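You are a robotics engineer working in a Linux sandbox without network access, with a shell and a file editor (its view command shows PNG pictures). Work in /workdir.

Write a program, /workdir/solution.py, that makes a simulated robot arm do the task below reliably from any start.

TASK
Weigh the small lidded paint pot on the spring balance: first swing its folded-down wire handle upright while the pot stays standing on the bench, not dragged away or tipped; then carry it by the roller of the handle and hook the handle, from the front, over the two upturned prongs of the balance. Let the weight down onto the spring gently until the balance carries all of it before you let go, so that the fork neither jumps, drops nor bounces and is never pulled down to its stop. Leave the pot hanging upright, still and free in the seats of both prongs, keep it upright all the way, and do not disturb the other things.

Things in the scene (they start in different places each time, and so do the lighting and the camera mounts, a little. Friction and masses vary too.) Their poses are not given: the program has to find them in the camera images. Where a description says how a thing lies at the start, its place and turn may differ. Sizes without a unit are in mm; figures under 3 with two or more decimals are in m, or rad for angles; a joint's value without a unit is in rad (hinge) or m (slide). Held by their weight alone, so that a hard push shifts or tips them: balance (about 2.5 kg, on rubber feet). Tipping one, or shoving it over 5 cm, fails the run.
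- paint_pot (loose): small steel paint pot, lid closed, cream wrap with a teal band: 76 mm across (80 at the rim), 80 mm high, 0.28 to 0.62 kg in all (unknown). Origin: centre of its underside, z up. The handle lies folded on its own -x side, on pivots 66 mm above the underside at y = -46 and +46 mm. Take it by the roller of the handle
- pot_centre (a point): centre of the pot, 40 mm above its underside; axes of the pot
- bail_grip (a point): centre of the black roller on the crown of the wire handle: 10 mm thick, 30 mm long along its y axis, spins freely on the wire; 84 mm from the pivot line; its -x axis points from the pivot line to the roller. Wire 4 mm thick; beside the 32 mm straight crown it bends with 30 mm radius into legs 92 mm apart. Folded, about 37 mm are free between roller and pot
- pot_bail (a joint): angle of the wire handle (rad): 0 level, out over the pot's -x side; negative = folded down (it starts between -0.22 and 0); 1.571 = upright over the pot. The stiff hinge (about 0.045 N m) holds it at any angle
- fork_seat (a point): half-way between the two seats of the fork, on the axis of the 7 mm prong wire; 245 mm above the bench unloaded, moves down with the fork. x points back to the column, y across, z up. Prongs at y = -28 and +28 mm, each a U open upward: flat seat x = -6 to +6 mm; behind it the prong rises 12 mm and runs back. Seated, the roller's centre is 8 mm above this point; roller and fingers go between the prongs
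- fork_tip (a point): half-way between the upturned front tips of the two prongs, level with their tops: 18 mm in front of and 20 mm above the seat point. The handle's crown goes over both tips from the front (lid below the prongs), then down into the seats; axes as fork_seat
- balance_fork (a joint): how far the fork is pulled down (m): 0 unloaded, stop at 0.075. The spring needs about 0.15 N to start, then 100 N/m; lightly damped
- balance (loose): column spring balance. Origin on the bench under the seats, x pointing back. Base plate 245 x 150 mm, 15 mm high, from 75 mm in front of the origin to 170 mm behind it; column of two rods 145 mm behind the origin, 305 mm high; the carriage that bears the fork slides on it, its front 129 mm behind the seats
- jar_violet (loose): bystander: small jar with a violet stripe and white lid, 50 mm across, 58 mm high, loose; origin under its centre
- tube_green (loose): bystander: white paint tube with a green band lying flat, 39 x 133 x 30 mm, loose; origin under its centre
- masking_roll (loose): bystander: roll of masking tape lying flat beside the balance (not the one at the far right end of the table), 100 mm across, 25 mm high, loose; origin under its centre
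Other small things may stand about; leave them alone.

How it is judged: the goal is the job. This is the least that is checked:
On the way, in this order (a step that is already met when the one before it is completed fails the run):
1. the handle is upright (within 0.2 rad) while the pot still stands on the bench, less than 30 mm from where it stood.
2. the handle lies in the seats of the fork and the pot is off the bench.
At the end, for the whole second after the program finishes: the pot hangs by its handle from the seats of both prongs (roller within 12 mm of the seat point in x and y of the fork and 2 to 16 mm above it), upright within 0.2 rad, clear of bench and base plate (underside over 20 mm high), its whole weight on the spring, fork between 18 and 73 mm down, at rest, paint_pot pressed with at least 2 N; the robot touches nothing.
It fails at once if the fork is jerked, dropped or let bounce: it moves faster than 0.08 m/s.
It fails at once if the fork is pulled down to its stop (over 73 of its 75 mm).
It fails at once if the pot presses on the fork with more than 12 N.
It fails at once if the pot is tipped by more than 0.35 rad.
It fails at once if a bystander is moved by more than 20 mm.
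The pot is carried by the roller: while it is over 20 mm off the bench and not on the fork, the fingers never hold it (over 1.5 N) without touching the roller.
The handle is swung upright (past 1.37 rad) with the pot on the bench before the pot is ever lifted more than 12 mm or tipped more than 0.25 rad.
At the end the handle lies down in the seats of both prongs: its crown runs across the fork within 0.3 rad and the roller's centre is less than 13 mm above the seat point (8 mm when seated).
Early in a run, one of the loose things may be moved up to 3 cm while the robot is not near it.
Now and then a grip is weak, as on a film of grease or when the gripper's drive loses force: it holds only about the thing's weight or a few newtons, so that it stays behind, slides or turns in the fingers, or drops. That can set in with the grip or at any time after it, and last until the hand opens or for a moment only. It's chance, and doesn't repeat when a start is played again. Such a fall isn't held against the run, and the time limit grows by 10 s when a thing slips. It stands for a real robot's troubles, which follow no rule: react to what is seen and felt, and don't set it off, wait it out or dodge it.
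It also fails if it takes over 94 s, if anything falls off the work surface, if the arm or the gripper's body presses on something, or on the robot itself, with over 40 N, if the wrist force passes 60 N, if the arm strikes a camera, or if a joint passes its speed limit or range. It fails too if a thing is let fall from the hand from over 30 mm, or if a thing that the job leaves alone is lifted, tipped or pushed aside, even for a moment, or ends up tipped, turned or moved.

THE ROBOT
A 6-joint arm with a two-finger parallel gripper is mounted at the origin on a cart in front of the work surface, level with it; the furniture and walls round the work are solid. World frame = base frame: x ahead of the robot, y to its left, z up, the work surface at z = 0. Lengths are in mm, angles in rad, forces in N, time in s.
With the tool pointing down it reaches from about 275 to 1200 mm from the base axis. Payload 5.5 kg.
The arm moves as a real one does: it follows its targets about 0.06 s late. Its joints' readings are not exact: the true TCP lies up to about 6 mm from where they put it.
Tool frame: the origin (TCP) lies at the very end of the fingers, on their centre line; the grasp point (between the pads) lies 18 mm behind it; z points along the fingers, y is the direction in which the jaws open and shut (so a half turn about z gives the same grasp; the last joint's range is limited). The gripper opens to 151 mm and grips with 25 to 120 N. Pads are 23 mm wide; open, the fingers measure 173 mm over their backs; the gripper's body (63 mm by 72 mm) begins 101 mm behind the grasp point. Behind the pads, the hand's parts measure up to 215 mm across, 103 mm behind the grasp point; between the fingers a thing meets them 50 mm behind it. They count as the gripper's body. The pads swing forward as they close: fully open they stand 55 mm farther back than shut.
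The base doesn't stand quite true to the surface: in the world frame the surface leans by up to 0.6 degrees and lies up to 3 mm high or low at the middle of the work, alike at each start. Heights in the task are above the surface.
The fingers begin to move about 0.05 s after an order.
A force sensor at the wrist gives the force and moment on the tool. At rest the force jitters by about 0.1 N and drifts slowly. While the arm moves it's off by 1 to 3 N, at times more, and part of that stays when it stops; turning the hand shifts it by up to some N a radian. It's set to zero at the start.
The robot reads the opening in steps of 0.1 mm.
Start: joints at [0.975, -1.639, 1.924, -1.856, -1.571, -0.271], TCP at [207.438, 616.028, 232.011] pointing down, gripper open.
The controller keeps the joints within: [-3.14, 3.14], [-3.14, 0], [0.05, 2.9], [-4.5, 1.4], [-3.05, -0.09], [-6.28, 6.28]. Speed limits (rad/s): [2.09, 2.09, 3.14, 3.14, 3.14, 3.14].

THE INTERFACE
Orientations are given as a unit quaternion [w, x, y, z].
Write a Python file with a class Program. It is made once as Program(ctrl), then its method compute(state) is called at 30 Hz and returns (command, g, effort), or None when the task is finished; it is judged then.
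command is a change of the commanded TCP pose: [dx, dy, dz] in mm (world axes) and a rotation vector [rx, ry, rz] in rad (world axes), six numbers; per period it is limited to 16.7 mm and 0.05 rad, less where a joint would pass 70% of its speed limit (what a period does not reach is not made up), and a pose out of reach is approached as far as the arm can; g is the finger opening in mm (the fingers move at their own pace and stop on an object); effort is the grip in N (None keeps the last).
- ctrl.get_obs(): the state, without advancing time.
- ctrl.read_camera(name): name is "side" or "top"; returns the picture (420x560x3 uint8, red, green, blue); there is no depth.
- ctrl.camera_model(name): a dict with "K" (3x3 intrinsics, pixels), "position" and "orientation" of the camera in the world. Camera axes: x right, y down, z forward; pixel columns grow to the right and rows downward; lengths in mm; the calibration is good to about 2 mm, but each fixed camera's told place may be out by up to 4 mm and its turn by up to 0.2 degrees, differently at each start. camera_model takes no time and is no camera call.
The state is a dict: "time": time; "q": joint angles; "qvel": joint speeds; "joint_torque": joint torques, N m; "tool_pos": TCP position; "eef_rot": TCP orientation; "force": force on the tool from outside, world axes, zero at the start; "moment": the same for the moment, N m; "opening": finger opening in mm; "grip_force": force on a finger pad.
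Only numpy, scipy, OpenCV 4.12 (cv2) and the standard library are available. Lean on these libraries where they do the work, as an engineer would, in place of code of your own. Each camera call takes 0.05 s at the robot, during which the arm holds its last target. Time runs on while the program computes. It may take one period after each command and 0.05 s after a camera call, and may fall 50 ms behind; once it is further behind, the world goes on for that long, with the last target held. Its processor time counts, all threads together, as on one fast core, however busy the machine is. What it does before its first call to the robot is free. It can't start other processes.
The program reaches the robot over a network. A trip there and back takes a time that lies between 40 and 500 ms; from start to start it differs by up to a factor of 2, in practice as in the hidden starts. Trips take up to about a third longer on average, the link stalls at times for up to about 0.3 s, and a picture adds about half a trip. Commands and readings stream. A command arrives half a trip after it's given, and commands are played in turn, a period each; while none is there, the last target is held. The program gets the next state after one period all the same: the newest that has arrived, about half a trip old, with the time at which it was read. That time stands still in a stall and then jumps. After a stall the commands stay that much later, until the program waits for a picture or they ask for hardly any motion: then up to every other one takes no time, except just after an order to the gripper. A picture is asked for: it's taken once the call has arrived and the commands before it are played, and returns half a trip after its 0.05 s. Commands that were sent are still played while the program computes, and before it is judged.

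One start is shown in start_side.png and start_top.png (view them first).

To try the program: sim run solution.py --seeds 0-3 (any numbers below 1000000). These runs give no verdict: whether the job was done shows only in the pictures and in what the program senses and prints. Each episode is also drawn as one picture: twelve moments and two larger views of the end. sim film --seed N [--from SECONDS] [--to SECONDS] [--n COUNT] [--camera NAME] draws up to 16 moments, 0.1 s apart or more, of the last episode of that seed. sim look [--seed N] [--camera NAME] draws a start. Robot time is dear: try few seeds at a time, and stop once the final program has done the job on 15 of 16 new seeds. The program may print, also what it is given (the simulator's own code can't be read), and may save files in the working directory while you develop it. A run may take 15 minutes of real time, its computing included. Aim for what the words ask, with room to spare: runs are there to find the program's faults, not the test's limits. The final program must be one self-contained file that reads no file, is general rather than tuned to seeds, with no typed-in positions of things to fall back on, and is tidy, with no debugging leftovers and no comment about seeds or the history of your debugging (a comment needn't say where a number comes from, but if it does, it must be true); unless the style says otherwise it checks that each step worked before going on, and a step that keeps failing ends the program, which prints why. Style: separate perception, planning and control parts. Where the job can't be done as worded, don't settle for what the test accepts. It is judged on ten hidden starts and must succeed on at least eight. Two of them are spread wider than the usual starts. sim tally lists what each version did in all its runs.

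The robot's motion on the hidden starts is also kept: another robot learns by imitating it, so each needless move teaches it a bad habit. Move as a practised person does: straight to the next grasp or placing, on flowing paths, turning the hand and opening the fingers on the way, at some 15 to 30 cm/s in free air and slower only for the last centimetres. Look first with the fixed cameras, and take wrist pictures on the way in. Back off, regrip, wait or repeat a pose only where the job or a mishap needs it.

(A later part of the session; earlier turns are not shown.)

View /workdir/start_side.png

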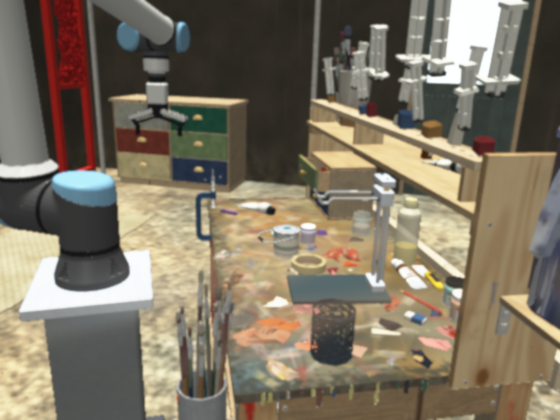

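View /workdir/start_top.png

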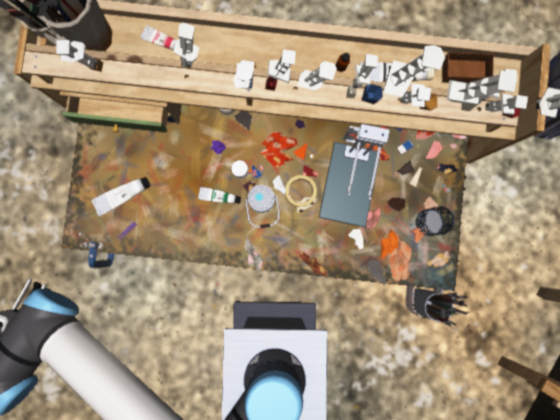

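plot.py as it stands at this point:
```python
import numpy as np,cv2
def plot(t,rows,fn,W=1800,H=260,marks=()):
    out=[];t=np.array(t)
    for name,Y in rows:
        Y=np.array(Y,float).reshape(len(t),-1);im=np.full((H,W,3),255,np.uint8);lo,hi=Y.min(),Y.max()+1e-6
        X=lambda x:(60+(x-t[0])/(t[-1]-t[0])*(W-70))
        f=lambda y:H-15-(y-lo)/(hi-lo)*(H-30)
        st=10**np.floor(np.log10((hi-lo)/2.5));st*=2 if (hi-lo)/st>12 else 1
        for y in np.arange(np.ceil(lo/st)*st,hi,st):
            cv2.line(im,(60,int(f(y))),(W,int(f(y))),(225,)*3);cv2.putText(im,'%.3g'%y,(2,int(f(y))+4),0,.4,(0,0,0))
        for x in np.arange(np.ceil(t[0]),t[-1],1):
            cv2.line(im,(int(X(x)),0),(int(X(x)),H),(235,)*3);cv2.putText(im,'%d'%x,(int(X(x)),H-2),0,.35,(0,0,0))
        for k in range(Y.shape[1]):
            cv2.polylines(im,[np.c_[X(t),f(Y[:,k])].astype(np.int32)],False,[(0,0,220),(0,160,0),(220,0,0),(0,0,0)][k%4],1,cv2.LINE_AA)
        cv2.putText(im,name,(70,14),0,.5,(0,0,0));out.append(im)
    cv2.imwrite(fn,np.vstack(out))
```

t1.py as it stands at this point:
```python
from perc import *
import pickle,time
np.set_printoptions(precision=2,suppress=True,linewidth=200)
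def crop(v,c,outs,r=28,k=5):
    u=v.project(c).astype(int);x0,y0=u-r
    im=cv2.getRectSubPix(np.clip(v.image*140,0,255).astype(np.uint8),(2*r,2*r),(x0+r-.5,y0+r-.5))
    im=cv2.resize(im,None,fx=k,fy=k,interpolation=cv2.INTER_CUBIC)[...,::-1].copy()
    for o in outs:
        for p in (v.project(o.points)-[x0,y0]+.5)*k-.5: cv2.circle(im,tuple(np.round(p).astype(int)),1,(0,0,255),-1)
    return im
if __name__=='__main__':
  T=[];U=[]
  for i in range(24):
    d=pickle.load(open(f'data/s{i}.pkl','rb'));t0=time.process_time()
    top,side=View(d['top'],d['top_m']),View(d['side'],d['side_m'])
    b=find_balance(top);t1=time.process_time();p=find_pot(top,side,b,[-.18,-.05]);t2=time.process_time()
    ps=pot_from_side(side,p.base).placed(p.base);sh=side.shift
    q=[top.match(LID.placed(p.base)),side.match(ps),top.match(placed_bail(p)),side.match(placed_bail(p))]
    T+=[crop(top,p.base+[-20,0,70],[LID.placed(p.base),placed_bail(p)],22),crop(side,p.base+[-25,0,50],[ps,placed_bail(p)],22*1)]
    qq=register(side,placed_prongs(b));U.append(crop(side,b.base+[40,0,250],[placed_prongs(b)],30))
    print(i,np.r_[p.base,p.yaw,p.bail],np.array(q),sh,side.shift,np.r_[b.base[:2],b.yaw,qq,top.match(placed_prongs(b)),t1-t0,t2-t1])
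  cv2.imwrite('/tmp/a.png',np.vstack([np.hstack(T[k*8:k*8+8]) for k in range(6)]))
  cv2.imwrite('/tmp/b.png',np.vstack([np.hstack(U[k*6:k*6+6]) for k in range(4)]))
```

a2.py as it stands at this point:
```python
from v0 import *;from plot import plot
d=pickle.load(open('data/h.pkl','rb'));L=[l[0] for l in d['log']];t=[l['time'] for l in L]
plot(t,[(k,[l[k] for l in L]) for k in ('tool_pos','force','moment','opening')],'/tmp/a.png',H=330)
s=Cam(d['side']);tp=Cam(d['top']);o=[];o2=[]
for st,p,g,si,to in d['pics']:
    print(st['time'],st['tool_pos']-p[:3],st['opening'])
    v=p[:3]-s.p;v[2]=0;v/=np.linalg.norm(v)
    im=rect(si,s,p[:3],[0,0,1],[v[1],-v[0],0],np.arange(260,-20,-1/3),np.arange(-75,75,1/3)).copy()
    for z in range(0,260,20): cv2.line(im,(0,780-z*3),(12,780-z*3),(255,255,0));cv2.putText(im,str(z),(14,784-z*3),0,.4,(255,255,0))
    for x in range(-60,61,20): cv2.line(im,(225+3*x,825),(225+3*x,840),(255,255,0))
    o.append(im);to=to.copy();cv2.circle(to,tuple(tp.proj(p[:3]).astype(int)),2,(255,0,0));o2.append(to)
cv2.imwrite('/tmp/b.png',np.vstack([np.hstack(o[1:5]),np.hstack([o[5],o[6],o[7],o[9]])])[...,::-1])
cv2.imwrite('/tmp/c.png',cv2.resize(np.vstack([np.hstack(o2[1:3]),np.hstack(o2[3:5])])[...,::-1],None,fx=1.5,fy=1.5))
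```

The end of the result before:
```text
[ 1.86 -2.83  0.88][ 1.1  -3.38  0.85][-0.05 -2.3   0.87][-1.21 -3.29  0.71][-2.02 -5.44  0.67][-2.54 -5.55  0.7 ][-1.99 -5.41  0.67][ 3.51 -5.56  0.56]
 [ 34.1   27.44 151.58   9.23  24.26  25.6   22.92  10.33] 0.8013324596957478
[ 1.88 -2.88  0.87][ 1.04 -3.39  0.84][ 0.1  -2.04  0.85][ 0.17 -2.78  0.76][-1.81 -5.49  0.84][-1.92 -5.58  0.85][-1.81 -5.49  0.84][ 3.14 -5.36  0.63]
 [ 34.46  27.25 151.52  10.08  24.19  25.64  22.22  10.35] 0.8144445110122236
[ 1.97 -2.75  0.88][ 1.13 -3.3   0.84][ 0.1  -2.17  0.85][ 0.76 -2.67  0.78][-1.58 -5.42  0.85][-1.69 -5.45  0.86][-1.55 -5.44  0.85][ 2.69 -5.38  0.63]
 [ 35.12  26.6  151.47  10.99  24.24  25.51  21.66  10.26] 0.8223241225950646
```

```bash
cd /workdir; sed -i 's/^HOUSING = .*/HOUSING = [35.5, 26.5, 152.0, 11.0, 220.0]/; s/^LINK = .*/LINK = [24.2, 125.0, 25.5, 21.5, 10.2]/' p_perc.py
cat > p_plan.py <<'E'
# ---------------------------------------------------------------------------------------------
# Planning.  A pose is (x, y, z of the grasp point, yaw, tilt); a path has one pose per period.
# ---------------------------------------------------------------------------------------------

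TILT = 0.25                 # leans the hand toward the robot: knuckles clear the rim, the top camera sees the lid
LEAST_WRIST_RADIUS = 290.0  # from the base axis
HOVER = 65.0
OPEN, EASED = 32.0, 13.0    # finger openings: round the roller, and loosely guiding it
SWING_DEPTH, CARRY_DEPTH = -6.0, 2.0    # roller behind the grasp point
EASE_ANGLE = 0.6            # the grip is eased this far before upright
STAGING = np.array([-60.0, 0.0, SEAT_HEIGHT + 38.0])    # roller before the fork, in the balance's frame
LOWERING_SPEED = 28.0


def pose_for(roller, yaw, depth=0.0):
    """Hand pose that has the roller at the given depth, tilted as far as the arm has room for."""
    for tilt in np.linspace(TILT, 0.0, 11):
        pose = np.r_[roller, yaw, tilt]
        if np.linalg.norm((roller + WRIST_LENGTH * hand_axes(pose)[:, 2])[:2]) > LEAST_WRIST_RADIUS:
            break
    return backed_off(pose, -depth)


def backed_off(pose, distance):
    return shifted(pose, distance * hand_axes(pose)[:, 2])


def shifted(pose, move):
    return pose + np.r_[move, 0.0, 0.0]


def smoothed(samples, *windows):
    """Moving averages (in s) that ramp speeds and round corners; one of SWING_PERIOD leaves no swing."""
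    for window in windows:
        count = max(1, round(window * RATE))
        padded = np.pad(samples, ((count - 1, count - 1), (0, 0)), mode="edge")
        samples = np.lib.stride_tricks.sliding_window_view(padded, count, axis=0).mean(axis=2)
    return samples


def flow(waypoints, speeds, blend=0.45):
    """Path through waypoints, each leg at its own speed."""
    waypoints = np.asarray(waypoints, float)
    legs = np.diff(waypoints, axis=0)
    durations = np.max([np.linalg.norm(legs[:, :3], axis=1) / speeds, np.abs(legs[:, 3]) / 0.9,
                        np.abs(legs[:, 4]) / 0.5, np.full(len(legs), 1e-3)], axis=0)
    times = np.r_[0.0, np.cumsum(durations)]
    ticks = np.arange(1, int(times[-1] * RATE) + 2) / RATE
    samples = np.stack([np.interp(ticks, times, column) for column in waypoints.T], axis=1)
    return smoothed(np.vstack([waypoints[0], samples]), blend, 0.15)[1:]


def round_the_fork(start, goal, balance, front, half_width):
    """Waypoints from start to goal that stay out of the strip behind `front` that holds fork and column."""
    axes = turn(balance.yaw)
    a, b = (start[:3] - balance.base) @ axes, (goal[:3] - balance.base) @ axes
    left = np.array([front, half_width, 0.0])
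    corners = []
    if abs(a[1]) > half_width and a[1] * b[1] < 0 and abs(b[1]) > half_width:
        corners = [left * [1, np.sign(a[1]), 1], left * [1, np.sign(b[1]), 1]]
    elif abs(a[1]) > abs(b[1]):
        corners = [np.array([front, np.clip(a[1], -half_width, half_width), 0.0])]
    else:
        corners = [np.array([front, np.clip(b[1], -half_width, half_width), 0.0])]

    def is_clear(via):
        route = [a, *via, b]
        x, y, _ = np.vstack([np.linspace(p, q, 30) for p, q in zip(route, route[1:])]).T
        return not np.any((x > front + 1) & (np.abs(y) < half_width - 1))

    via = next((via for via in ([], corners[-1:], corners[:1]) if is_clear(via)), corners)
    places = np.array([start[:3], *(balance.base + axes @ corner for corner in via), goal[:3]])
    progress = np.r_[0.0, np.cumsum(np.linalg.norm(np.diff(places[:, :2], axis=0), axis=1) + 1e-6)]
    waypoints = start + np.outer(progress / progress[-1], goal - start)
    waypoints[:, :2] = places[:, :2]
    return waypoints


def plan_approach(start, pot, balance):
    """To a pose just short of the roller."""
    hover = backed_off(pose_for(roller_of(pot), pot.yaw, SWING_DEPTH), HOVER)
    waypoints = round_the_fork(start, hover, balance, -100.0, 115.0)
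    waypoints[1:-1, 4] = start[4]
    return flow(waypoints, 280.0, 0.55)


def plan_swing(start, pot):
    """Path and openings that take the roller along its arc to upright.

    The roller is gripped on the steep part of the arc.  On the flat part the fingers only guide it,
    so that an error in height neither lifts nor shoves the pot, and slide down to the carrying grip.
    """
    sweep = UPRIGHT - pot.bail
    angles = smoothed(np.linspace(pot.bail, UPRIGHT, int(abs(sweep) / 1.1 * RATE) + 2)[:, None], 0.4, 0.15)[:, 0]
    eased = np.abs(UPRIGHT - angles) < EASE_ANGLE
    slide = smoothed(np.clip(np.cumsum(eased) - 4.0, 0.0, 1.0)[:, None], 0.45, 0.15)[:len(angles)]
    slide /= slide[-1]
    jaws, _, back = hand_axes(start).T
    regrip = np.sign(sweep) * (EASED - ROLLER_THICKNESS) / 2 * jaws * 0 - (CARRY_DEPTH - SWING_DEPTH) * back
    moves = np.array([roller_of(pot, angle) for angle in angles]) - roller_of(pot) + slide * regrip
    return np.array([shifted(start, move) for move in moves]), np.where(eased, EASED, 0.0)


def plan_carry(start, balance):
    """Up clear of the other things, and round to the front of the fork."""
    staging = pose_for(balance.base + turn(balance.yaw) @ STAGING, balance.yaw, CARRY_DEPTH)
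    waypoints = np.vstack([start, round_the_fork(shifted(start, 95.0 * UP), staging, balance, STAGING[0] - 1, 125.0)])
    speeds = [150.0]
    for a, b in zip(waypoints[1:], waypoints[2:]):
        # A stall of the link jolts the arm; the pot can swing only along the jaws, so that speed is kept lower.
        heading = (b - a)[:3] / (np.linalg.norm((b - a)[:3]) + 1e-9)
        along_jaws = max(abs(heading @ turn(pose[3])[:, 0]) for pose in (a, b))
        speeds.append(min(220.0, 110.0 / max(along_jaws, 1e-3)))
    return flow(waypoints, np.array(speeds), SWING_PERIOD)


def plan_hook(start, seated):
    """Over the tips and on straight down at LOWERING_SPEED; control ends the descent."""
    above = shifted(seated, (STAGING[2] - SEAT_HEIGHT - SEATED_ROLLER - 2.0) * UP)
    return flow([start, above, shifted(seated, -2 * FORK_TRAVEL * UP)], np.array([80.0, LOWERING_SPEED]), SWING_PERIOD)


def plan_stop(start, step, periods=10):
    """Brake from a step per period to rest."""
    return start + np.outer(np.cumsum(np.linspace(1.0, 0.0, periods + 1)[1:]), step)


E
cat > p_ctrl.py <<'E'
# ---------------------------------------------------------------------------------------------
# Control.  Steps are generators that yield one pose per period.
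# ---------------------------------------------------------------------------------------------

SWING_EFFORT, CARRY_EFFORT = 25.0, 70.0
BUMP = 15.0                 # N at the wrist that mean a collision
ATTEMPTS = 4
TOOL_DOWN = np.array([[0.0, 1.0, 0.0], [1.0, 0.0, 0.0], [0.0, 0.0, -1.0]])      # tool axes in the hand's axes


def tool_of(pose):
    """TCP position and orientation."""
    return backed_off(pose, -GRASP_DEPTH)[:3], Rotation.from_matrix(hand_axes(pose) @ TOOL_DOWN)


def pose_of(state):
    jaws, _, back = (Rotation.from_quat(state["eef_rot"], scalar_first=True).as_matrix() @ TOOL_DOWN).T
    return np.r_[state["tool_pos"] + GRASP_DEPTH * back, np.arctan2(jaws[1], jaws[0]), np.arcsin(jaws[2])]


class Program:
    def __init__(self, ctrl):
        self.ctrl = ctrl
        self.state = ctrl.get_obs()
        self.pose = pose_of(self.state)     # as commanded
        self.step = np.zeros(5)             # its last change
        self.opening, self.effort = self.state["opening"], SWING_EFFORT
        self.forces = deque(maxlen=5)
        self.tare = 0.0
        self.error = np.zeros(3)            # the hand as the cameras see it less the commanded pose
        self.balance = self.pot = None
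        self.job = self.run()

    def compute(self, state):
        self.state = state
        self.forces.append(np.linalg.norm(state["force"]))
        pose = next(self.job, None)
        if pose is None:
            return None
        (old_place, old_turn), (place, rotation) = tool_of(self.pose), tool_of(pose)
        self.step, self.pose = pose - self.pose, pose
        return np.r_[place - old_place, (rotation * old_turn.inv()).as_rotvec()], self.opening, self.effort

    # Elementary actions

    def look(self):
        return [View(self.ctrl.read_camera(name), self.ctrl.camera_model(name)) for name in ("top", "side")]

    def hold(self, seconds):
        for _ in range(round(seconds * RATE)):
            yield self.pose

    def wait_for(self, condition, seconds):
        for _ in range(round(seconds * RATE)):
            if condition():
                return True
            yield self.pose
        return condition()

    def is_still(self):
        return (np.abs(self.state["qvel"]).max() < 0.004
                and np.linalg.norm(pose_of(self.state)[:3] - self.pose[:3]) < 0.3)

    def has_roller(self):
        return abs(self.state["opening"] - ROLLER_THICKNESS) < 2.5

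    def check(self, holding):
        """Brake and give up the step after a collision or when the roller is gone."""
        lost = holding and self.state["opening"] < ROLLER_THICKNESS - 3.0
        if lost or min(self.forces) > BUMP:
            yield from plan_stop(self.pose, self.step, 8 if lost else 2)
            raise Mishap("the roller slipped out of the fingers" if lost else "the hand ran into something")

    def follow(self, path, holding=False):
        for pose in path:
            yield from self.check(holding)
            yield pose

    def read_load(self):
        """Weight on the resting hand."""
        yield from self.wait_for(self.is_still, 2.0)
        loads = []
        for _ in range(5):
            loads.append(torque_load(self.state))
            yield self.pose
        return float(np.median(loads)) - self.tare

    def grip(self, effort):
        self.opening, self.effort = 0.0, effort
        gripped = lambda: self.has_roller() and self.state["grip_force"] > 0.5 * effort
        yield from self.hold(0.15)
        yield from self.wait_for(lambda: gripped() or self.state["opening"] < 6.0, 1.5)
        if not self.has_roller():
            raise Mishap(f"the fingers closed to {self.state['opening']:.1f} mm, not on the roller")

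    # The job

    def run(self):
        try:
            for attempt in range(ATTEMPTS):
                try:
                    self.survey(first=attempt == 0)
                    yield from self.reach_roller()
                    yield from self.raise_handle()
                    yield from self.hang_pot()
                    return
                except Mishap as mishap:
                    print(f"{self.state['time']:.1f} s: {mishap}")
                    yield from self.clear_view()
            raise Failure(f"no success in {ATTEMPTS} attempts")
        except Failure as failure:
            print(f"Stopped: {failure}")

    def survey(self, first):
        bails = [-0.17, -0.05] if first else np.arange(-0.2, 2.4, 0.12)
        for _ in range(3):
            top, side = self.look()
            self.balance = find_balance(top) or self.balance
            self.pot = self.balance and find_pot(top, side, self.balance, bails)
            if self.pot:
                return
        raise Failure("no standing pot in sight" if self.balance else "no balance in sight")

    def reach_roller(self):
        """Go to the roller, with a second look on the way in for a moved pot and for the hand's error."""
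        self.opening = OPEN
        for _ in range(3):
            yield from self.follow(plan_approach(self.pose, self.pot, self.balance))
            top, side = self.look()
            self.balance = find_balance(top) or self.balance
            pot = find_pot(top, side, self.balance, [self.pot.bail], self.pose, OPEN)
            error = hand_error(top, side, self.pose, OPEN)
            if pot is None or error is None:
                raise Mishap("pot or hand not made out from close by")
            if np.linalg.norm(pot.base - self.pot.base) > 2.5:
                self.pot = pot
            else:
                self.pot = self.pot._replace(base=pot.base)
            self.error = error
            grasp = shifted(pose_for(roller_of(self.pot), self.pot.yaw, SWING_DEPTH), -error)
            if np.linalg.norm((grasp - self.pose)[:2]) < 90:
                break
        self.tare += yield from self.read_load()
        yield from self.follow(flow([self.pose, backed_off(grasp, 35.0), grasp], np.array([120.0, 70.0]), 0.3))
        yield from self.grip(SWING_EFFORT)

    def raise_handle(self):
        for pose, self.opening in zip(*plan_swing(self.pose, self.pot)):
            yield from self.check(holding=True)
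            yield pose
        yield from self.grip(CARRY_EFFORT)

    def hang_pot(self):
        yield from self.follow(plan_carry(self.pose, self.balance), holding=True)
        top, side = self.look()
        weight = yield from self.read_load()
        yield from self.check(holding=True)
        if weight < 0.7 * LEAST_WEIGHT:
            raise Mishap(f"only {weight:.1f} N hang from the hand")
        seated = self.aim_at_seats(top, side)
        yield from self.let_down(seated, weight)
        sag = seated[2] - self.pose[2]
        self.opening = OPEN
        yield from self.hold(0.25)
        yield from self.follow(flow([self.pose, backed_off(self.pose, 70.0)], 120.0))
        self.confirm(sag, weight)

    def aim_at_seats(self, top, side):
        """The pose that puts the roller, as it now lies in the hand, into the seats of the unloaded fork."""
        self.balance = balance = find_balance(top) or self.balance
        register(side, placed_prongs(balance))
        error = hand_error(top, side, self.pose, ROLLER_THICKNESS)
        self.error = self.error if error is None else error
        hand = shifted(self.pose, self.error)
        _, across, back = hand_axes(hand).T
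        expected = hand[:3] + CARRY_DEPTH * back - HANG_LENGTH * UP
        base = find_hanging_pot(top, side, expected, hand, ROLLER_THICKNESS)
        self.note("aim", error=error, d=None if base is None else (base - expected) @ turn(hand[3]))
        base = expected if base is None else base
        roller = hand[:3] + (CARRY_DEPTH + (base - expected)[2] / back[2]) * back + (base - expected) @ across * across
        seat = balance.base + (SEAT_HEIGHT + SEATED_ROLLER) * UP
        self.note("seat", m=seat - roller)
        return shifted(self.pose, seat - roller)

    def let_down(self, seated, weight):
        """Hook the handle on and sink with the fork until the hand bears nothing."""
        lowest = seated[2] - FORK_TRAVEL
        level = seated[2] - (weight - SPRING_PRELOAD) / SPRING_RATE     # where the spring bears it all
        levels = deque(maxlen=11)
        for pose in plan_hook(self.pose, seated):
            yield from self.check(holding=True)
            height = pose_of(self.state)[2]
            if height < seated[2] - 2.0:
                levels.append(height - (torque_load(self.state) - self.tare) / SPRING_RATE)
            if len(levels) > 4:
                level = np.median(levels)
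            remaining = self.pose[2] - max(level, lowest)
            if remaining < 5.0:
                break
            yield pose
        yield from plan_stop(self.pose, np.array([0, 0, -max(remaining, 2.0) / 4.5, 0, 0]))
        for _ in range(4):
            load = yield from self.read_load()
            self.note("load", load=load, w=weight, sag=seated[2] - self.pose[2])
            if abs(load) < 0.12 or not self.has_roller():
                return
            target = max(self.pose[2] - load / SPRING_RATE, lowest)
            yield from flow([self.pose, shifted(self.pose, (target - self.pose[2]) * UP)], 20.0, 0.2)
        raise Failure(f"the spring does not take up the pot, {load:.1f} N are left")

    def confirm(self, sag, weight):
        top, side = self.look()
        register(side, placed_prongs(self.balance, sag))
        expected = self.balance.base + (SEAT_HEIGHT + SEATED_ROLLER - sag - HANG_LENGTH) * UP
        base = find_hanging_pot(top, side, expected, self.pose, OPEN)
        self.note("end", d=None if base is None else (base - expected) @ turn(self.balance.yaw))
        if base is None or np.linalg.norm(base - expected) > 15.0:
            raise Mishap("the pot is not seen hanging from the seats")
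        print(f"The pot hangs on the balance: {weight / 9.81:.2f} kg, fork {sag:.0f} mm down.")

    def clear_view(self):
        """Let go and draw back until the cameras see the pot."""
        self.opening = OPEN
        yield from self.hold(0.3)
        away = backed_off(self.pose, 70.0)
        yield from flow([self.pose, away], 150.0)

    def note(self, *a, **k):
        pass
E
cat > p_dev.py <<'E'


import pickle, zlib
np.set_printoptions(precision=2, suppress=True, linewidth=200)
_P = Program
class Program(_P):
    def __init__(s, c):
        s.log=[]; s.pics=[]; s.notes=[]; s.id=None
        _P.__init__(s, c)
    def note(s, n, **k):
        s.notes.append((s.state['time'],n,k)); print('%.1f'%s.state['time'], n, {a:(np.round(b,2) if b is not None else b) for a,b in k.items()})
    def look(s):
        r=[(s.ctrl.read_camera(n), s.ctrl.camera_model(n)) for n in ('top','side')]
        s.pics.append(dict(t=s.state['time'],pose=s.pose.copy(),op=s.opening,raw=r,pot=s.pot,bal=s.balance,err=s.error))
        return [View(*x) for x in r]
    def compute(s, st):
        try: r=_P.compute(s, st)
        except Exception:
            import traceback; print(traceback.format_exc()); r=None
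        s.log.append((st,s.pose.copy(),s.opening,s.effort))
        if r is None:
            fn='/workdir/data/r_%d.pkl'%zlib.crc32(s.pics[0]['raw'][0][0].tobytes())
            for p in s.pics:
                for k in ('pot','bal'): p[k]=p[k] and tuple(p[k])
            pickle.dump(dict(log=s.log,pics=s.pics,notes=s.notes,tare=s.tare),open(fn,'wb')); print('pot',s.pot,'err',s.error); print(fn)
        return r
E
cat > go.sh <<'E'
cd /workdir; cat p_head.py p_perc.py p_plan.py p_ctrl.py > full.py; cat full.py p_dev.py > dev.py
sim run dev.py --seeds $1 > log.txt; grep -v pkl log.txt
awk '/^seed [0-9]+: /{s=$2;sub(":","",s)} /r_.*pkl/{print $1, "data/r" s ".pkl"}' log.txt | while read a b; do mv $a $b; done
E
cat > pl.py <<'E'
import sys,pickle;from full import *;from plot import plot
d=pickle.load(open(f'data/r{sys.argv[1]}.pkl','rb'));L=[l[0] for l in d['log']]
if len(sys.argv)>2: L=[l for l in L if float(sys.argv[2])<l['time']<float(sys.argv[3])]
t=np.array([l['time'] for l in L]);P=np.array([pose_of(l) for l in L])
F=np.array([l['force']@turn(p[3]) for l,p in zip(L,P)]);M=np.array([l['moment']@turn(p[3]) for l,p in zip(L,P)])
_,i=np.unique(t,return_index=True);V=np.stack([np.interp(t,t[i],np.gradient(P[i,k],t[i])) for k in range(3)],1)
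plot(t,[('pos',P[:,:3]),('vel',V),('F',F),('M',M),('load',np.clip([torque_load(l)-d['tare'] for l in L],-2,8)),('open/grip',[[min(l['opening'],40),l['grip_force']] for l in L])],'/tmp/a.png',H=240)
E
bash go.sh 0; python3 pl.py 0
```

View /tmp/a.png

```text
seed 0: ran (26.09 s, 0.68 s of it while the program computed)
  peaks (forces smoothed over 0.04 s; joint_speed as a share of its limit): {'wrist_N': 5.76, 'joint_speed': 0.28}
  printed:
    7.7 s: the fingers closed to 5.7 mm, not on the roller
    12.1 s: pot or hand not made out from close by
    17.2 s: pot or hand not made out from close by
    22.4 s: pot or hand not made out from close by
    Stopped: no success in 4 attempts
    pot Pot(base=array([526.92, 512.19,   0.  ]), yaw=np.float64(1.4596263885498073), bail=np.float64(0.8520904541015626)) err [ 2.18 -2.23 -1.28]
seed 0 drawn, picture: /workdir/pics/film_28_0.png
1 run
```

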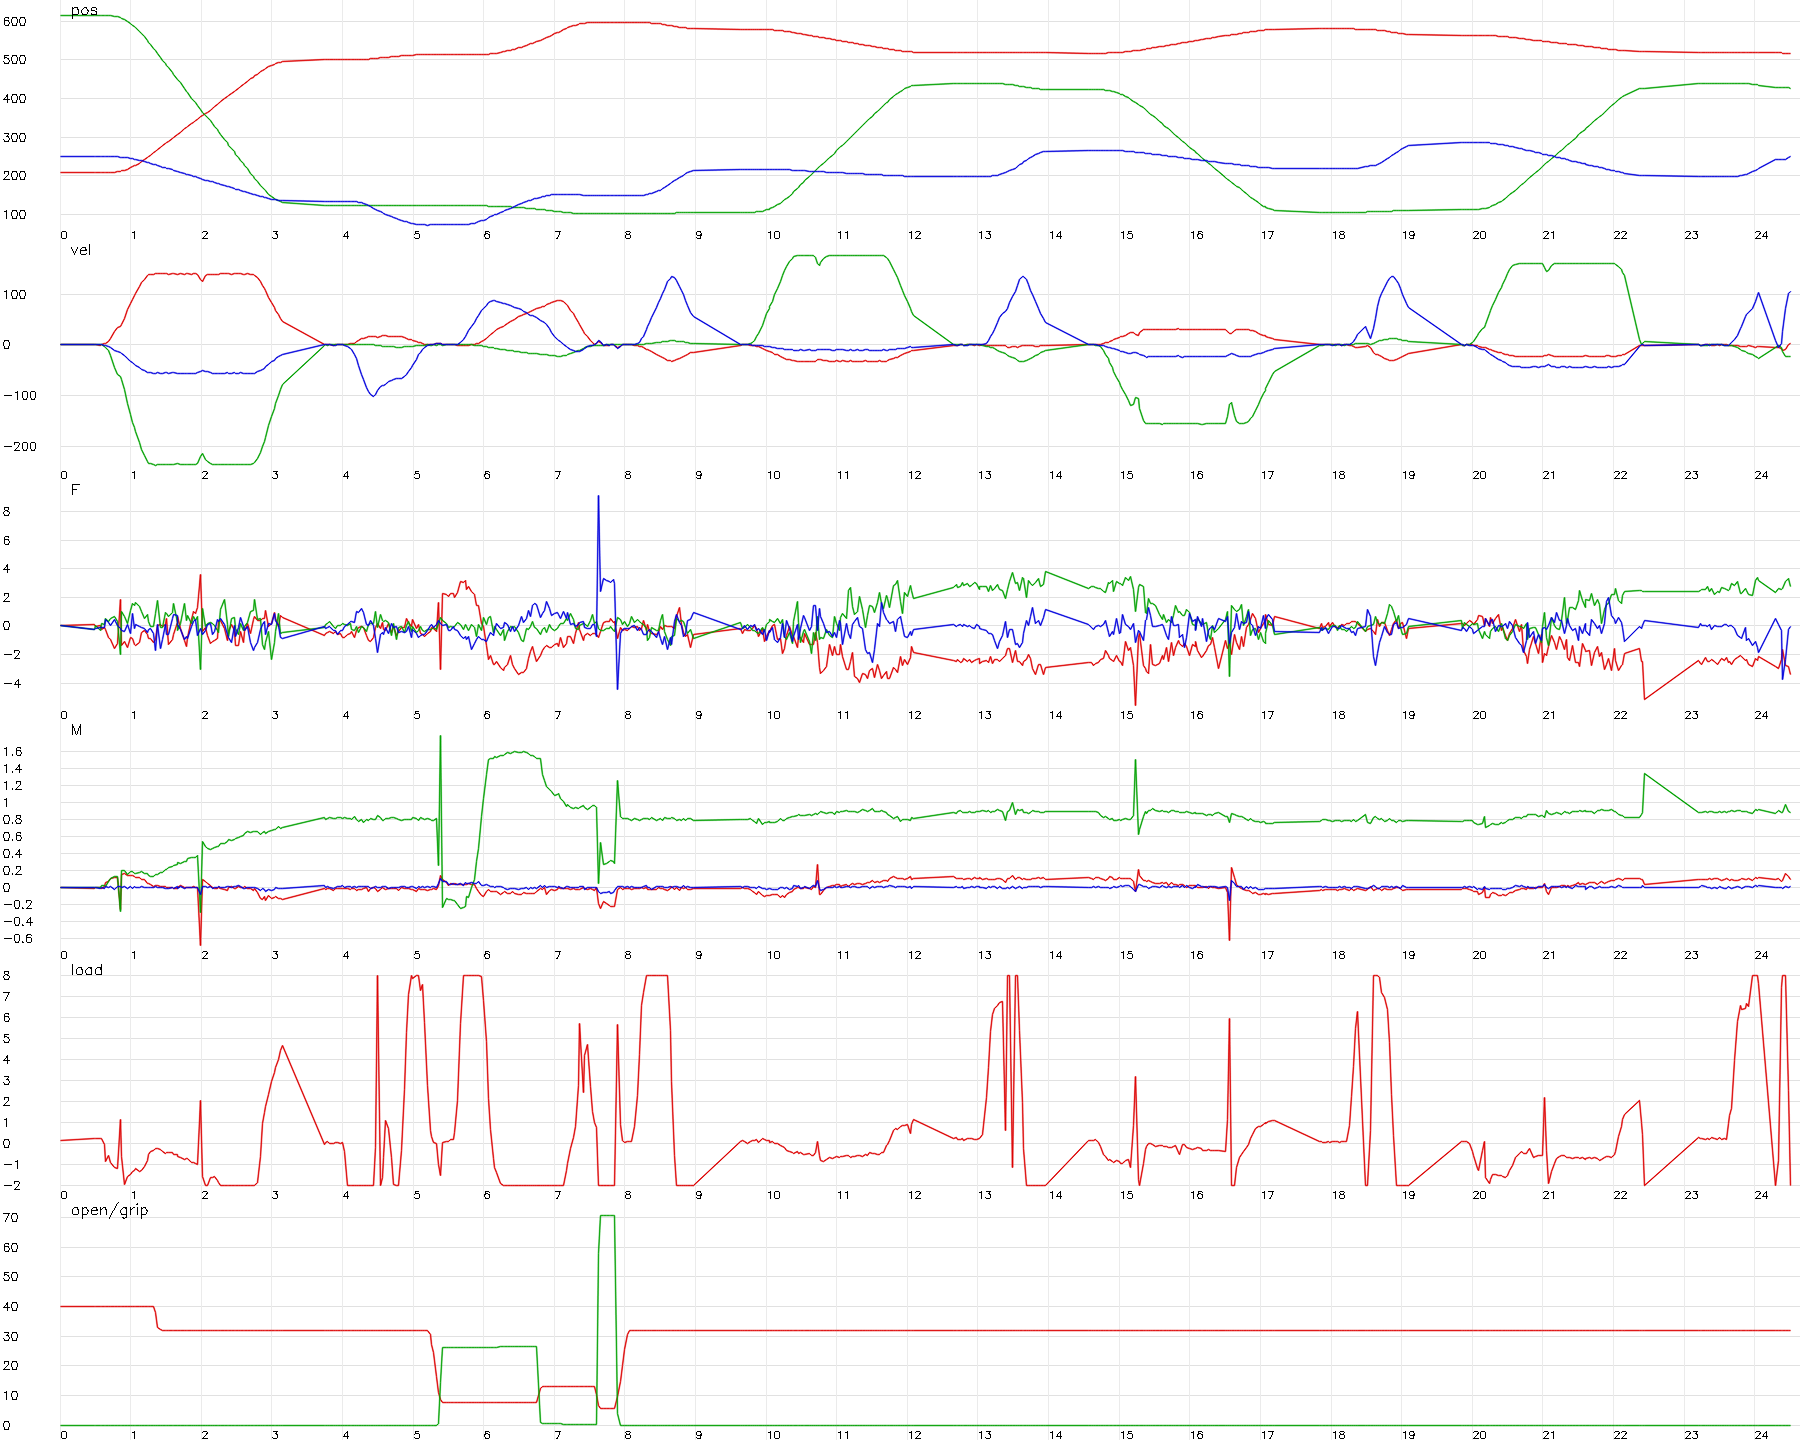

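```bash
cd /workdir; sim film --seed 0 --from 4.8 --to 8.2 --n 12 --camera side; cat > pv.py <<'E'
import sys,pickle;from full import *
from t1 import crop
rows=[]
for s in sys.argv[1:]:
  d=pickle.load(open(f'data/r{s}.pkl','rb'));row=[]
  for p in d['pics'][1:4]:
    top,side=[View(*x) for x in p['raw']];c=p['pose'][:3]
    row+=[cv2.resize(crop(top,c+[0,0,-50],[],r=38,k=4),(300,300)),cv2.resize(crop(side,c+[20,0,-20],[],r=56,k=4),(300,300))]
  while len(row)<6: row.append(row[0]*0)
  rows.append(np.hstack(row))
cv2.imwrite('/tmp/b.png',np.vstack(rows))
E
python3 pv.py 0
```

```text
picture: /workdir/pics/part_0_0.png
```

View /workdir/pics/part_0_0.png

View /tmp/b.png

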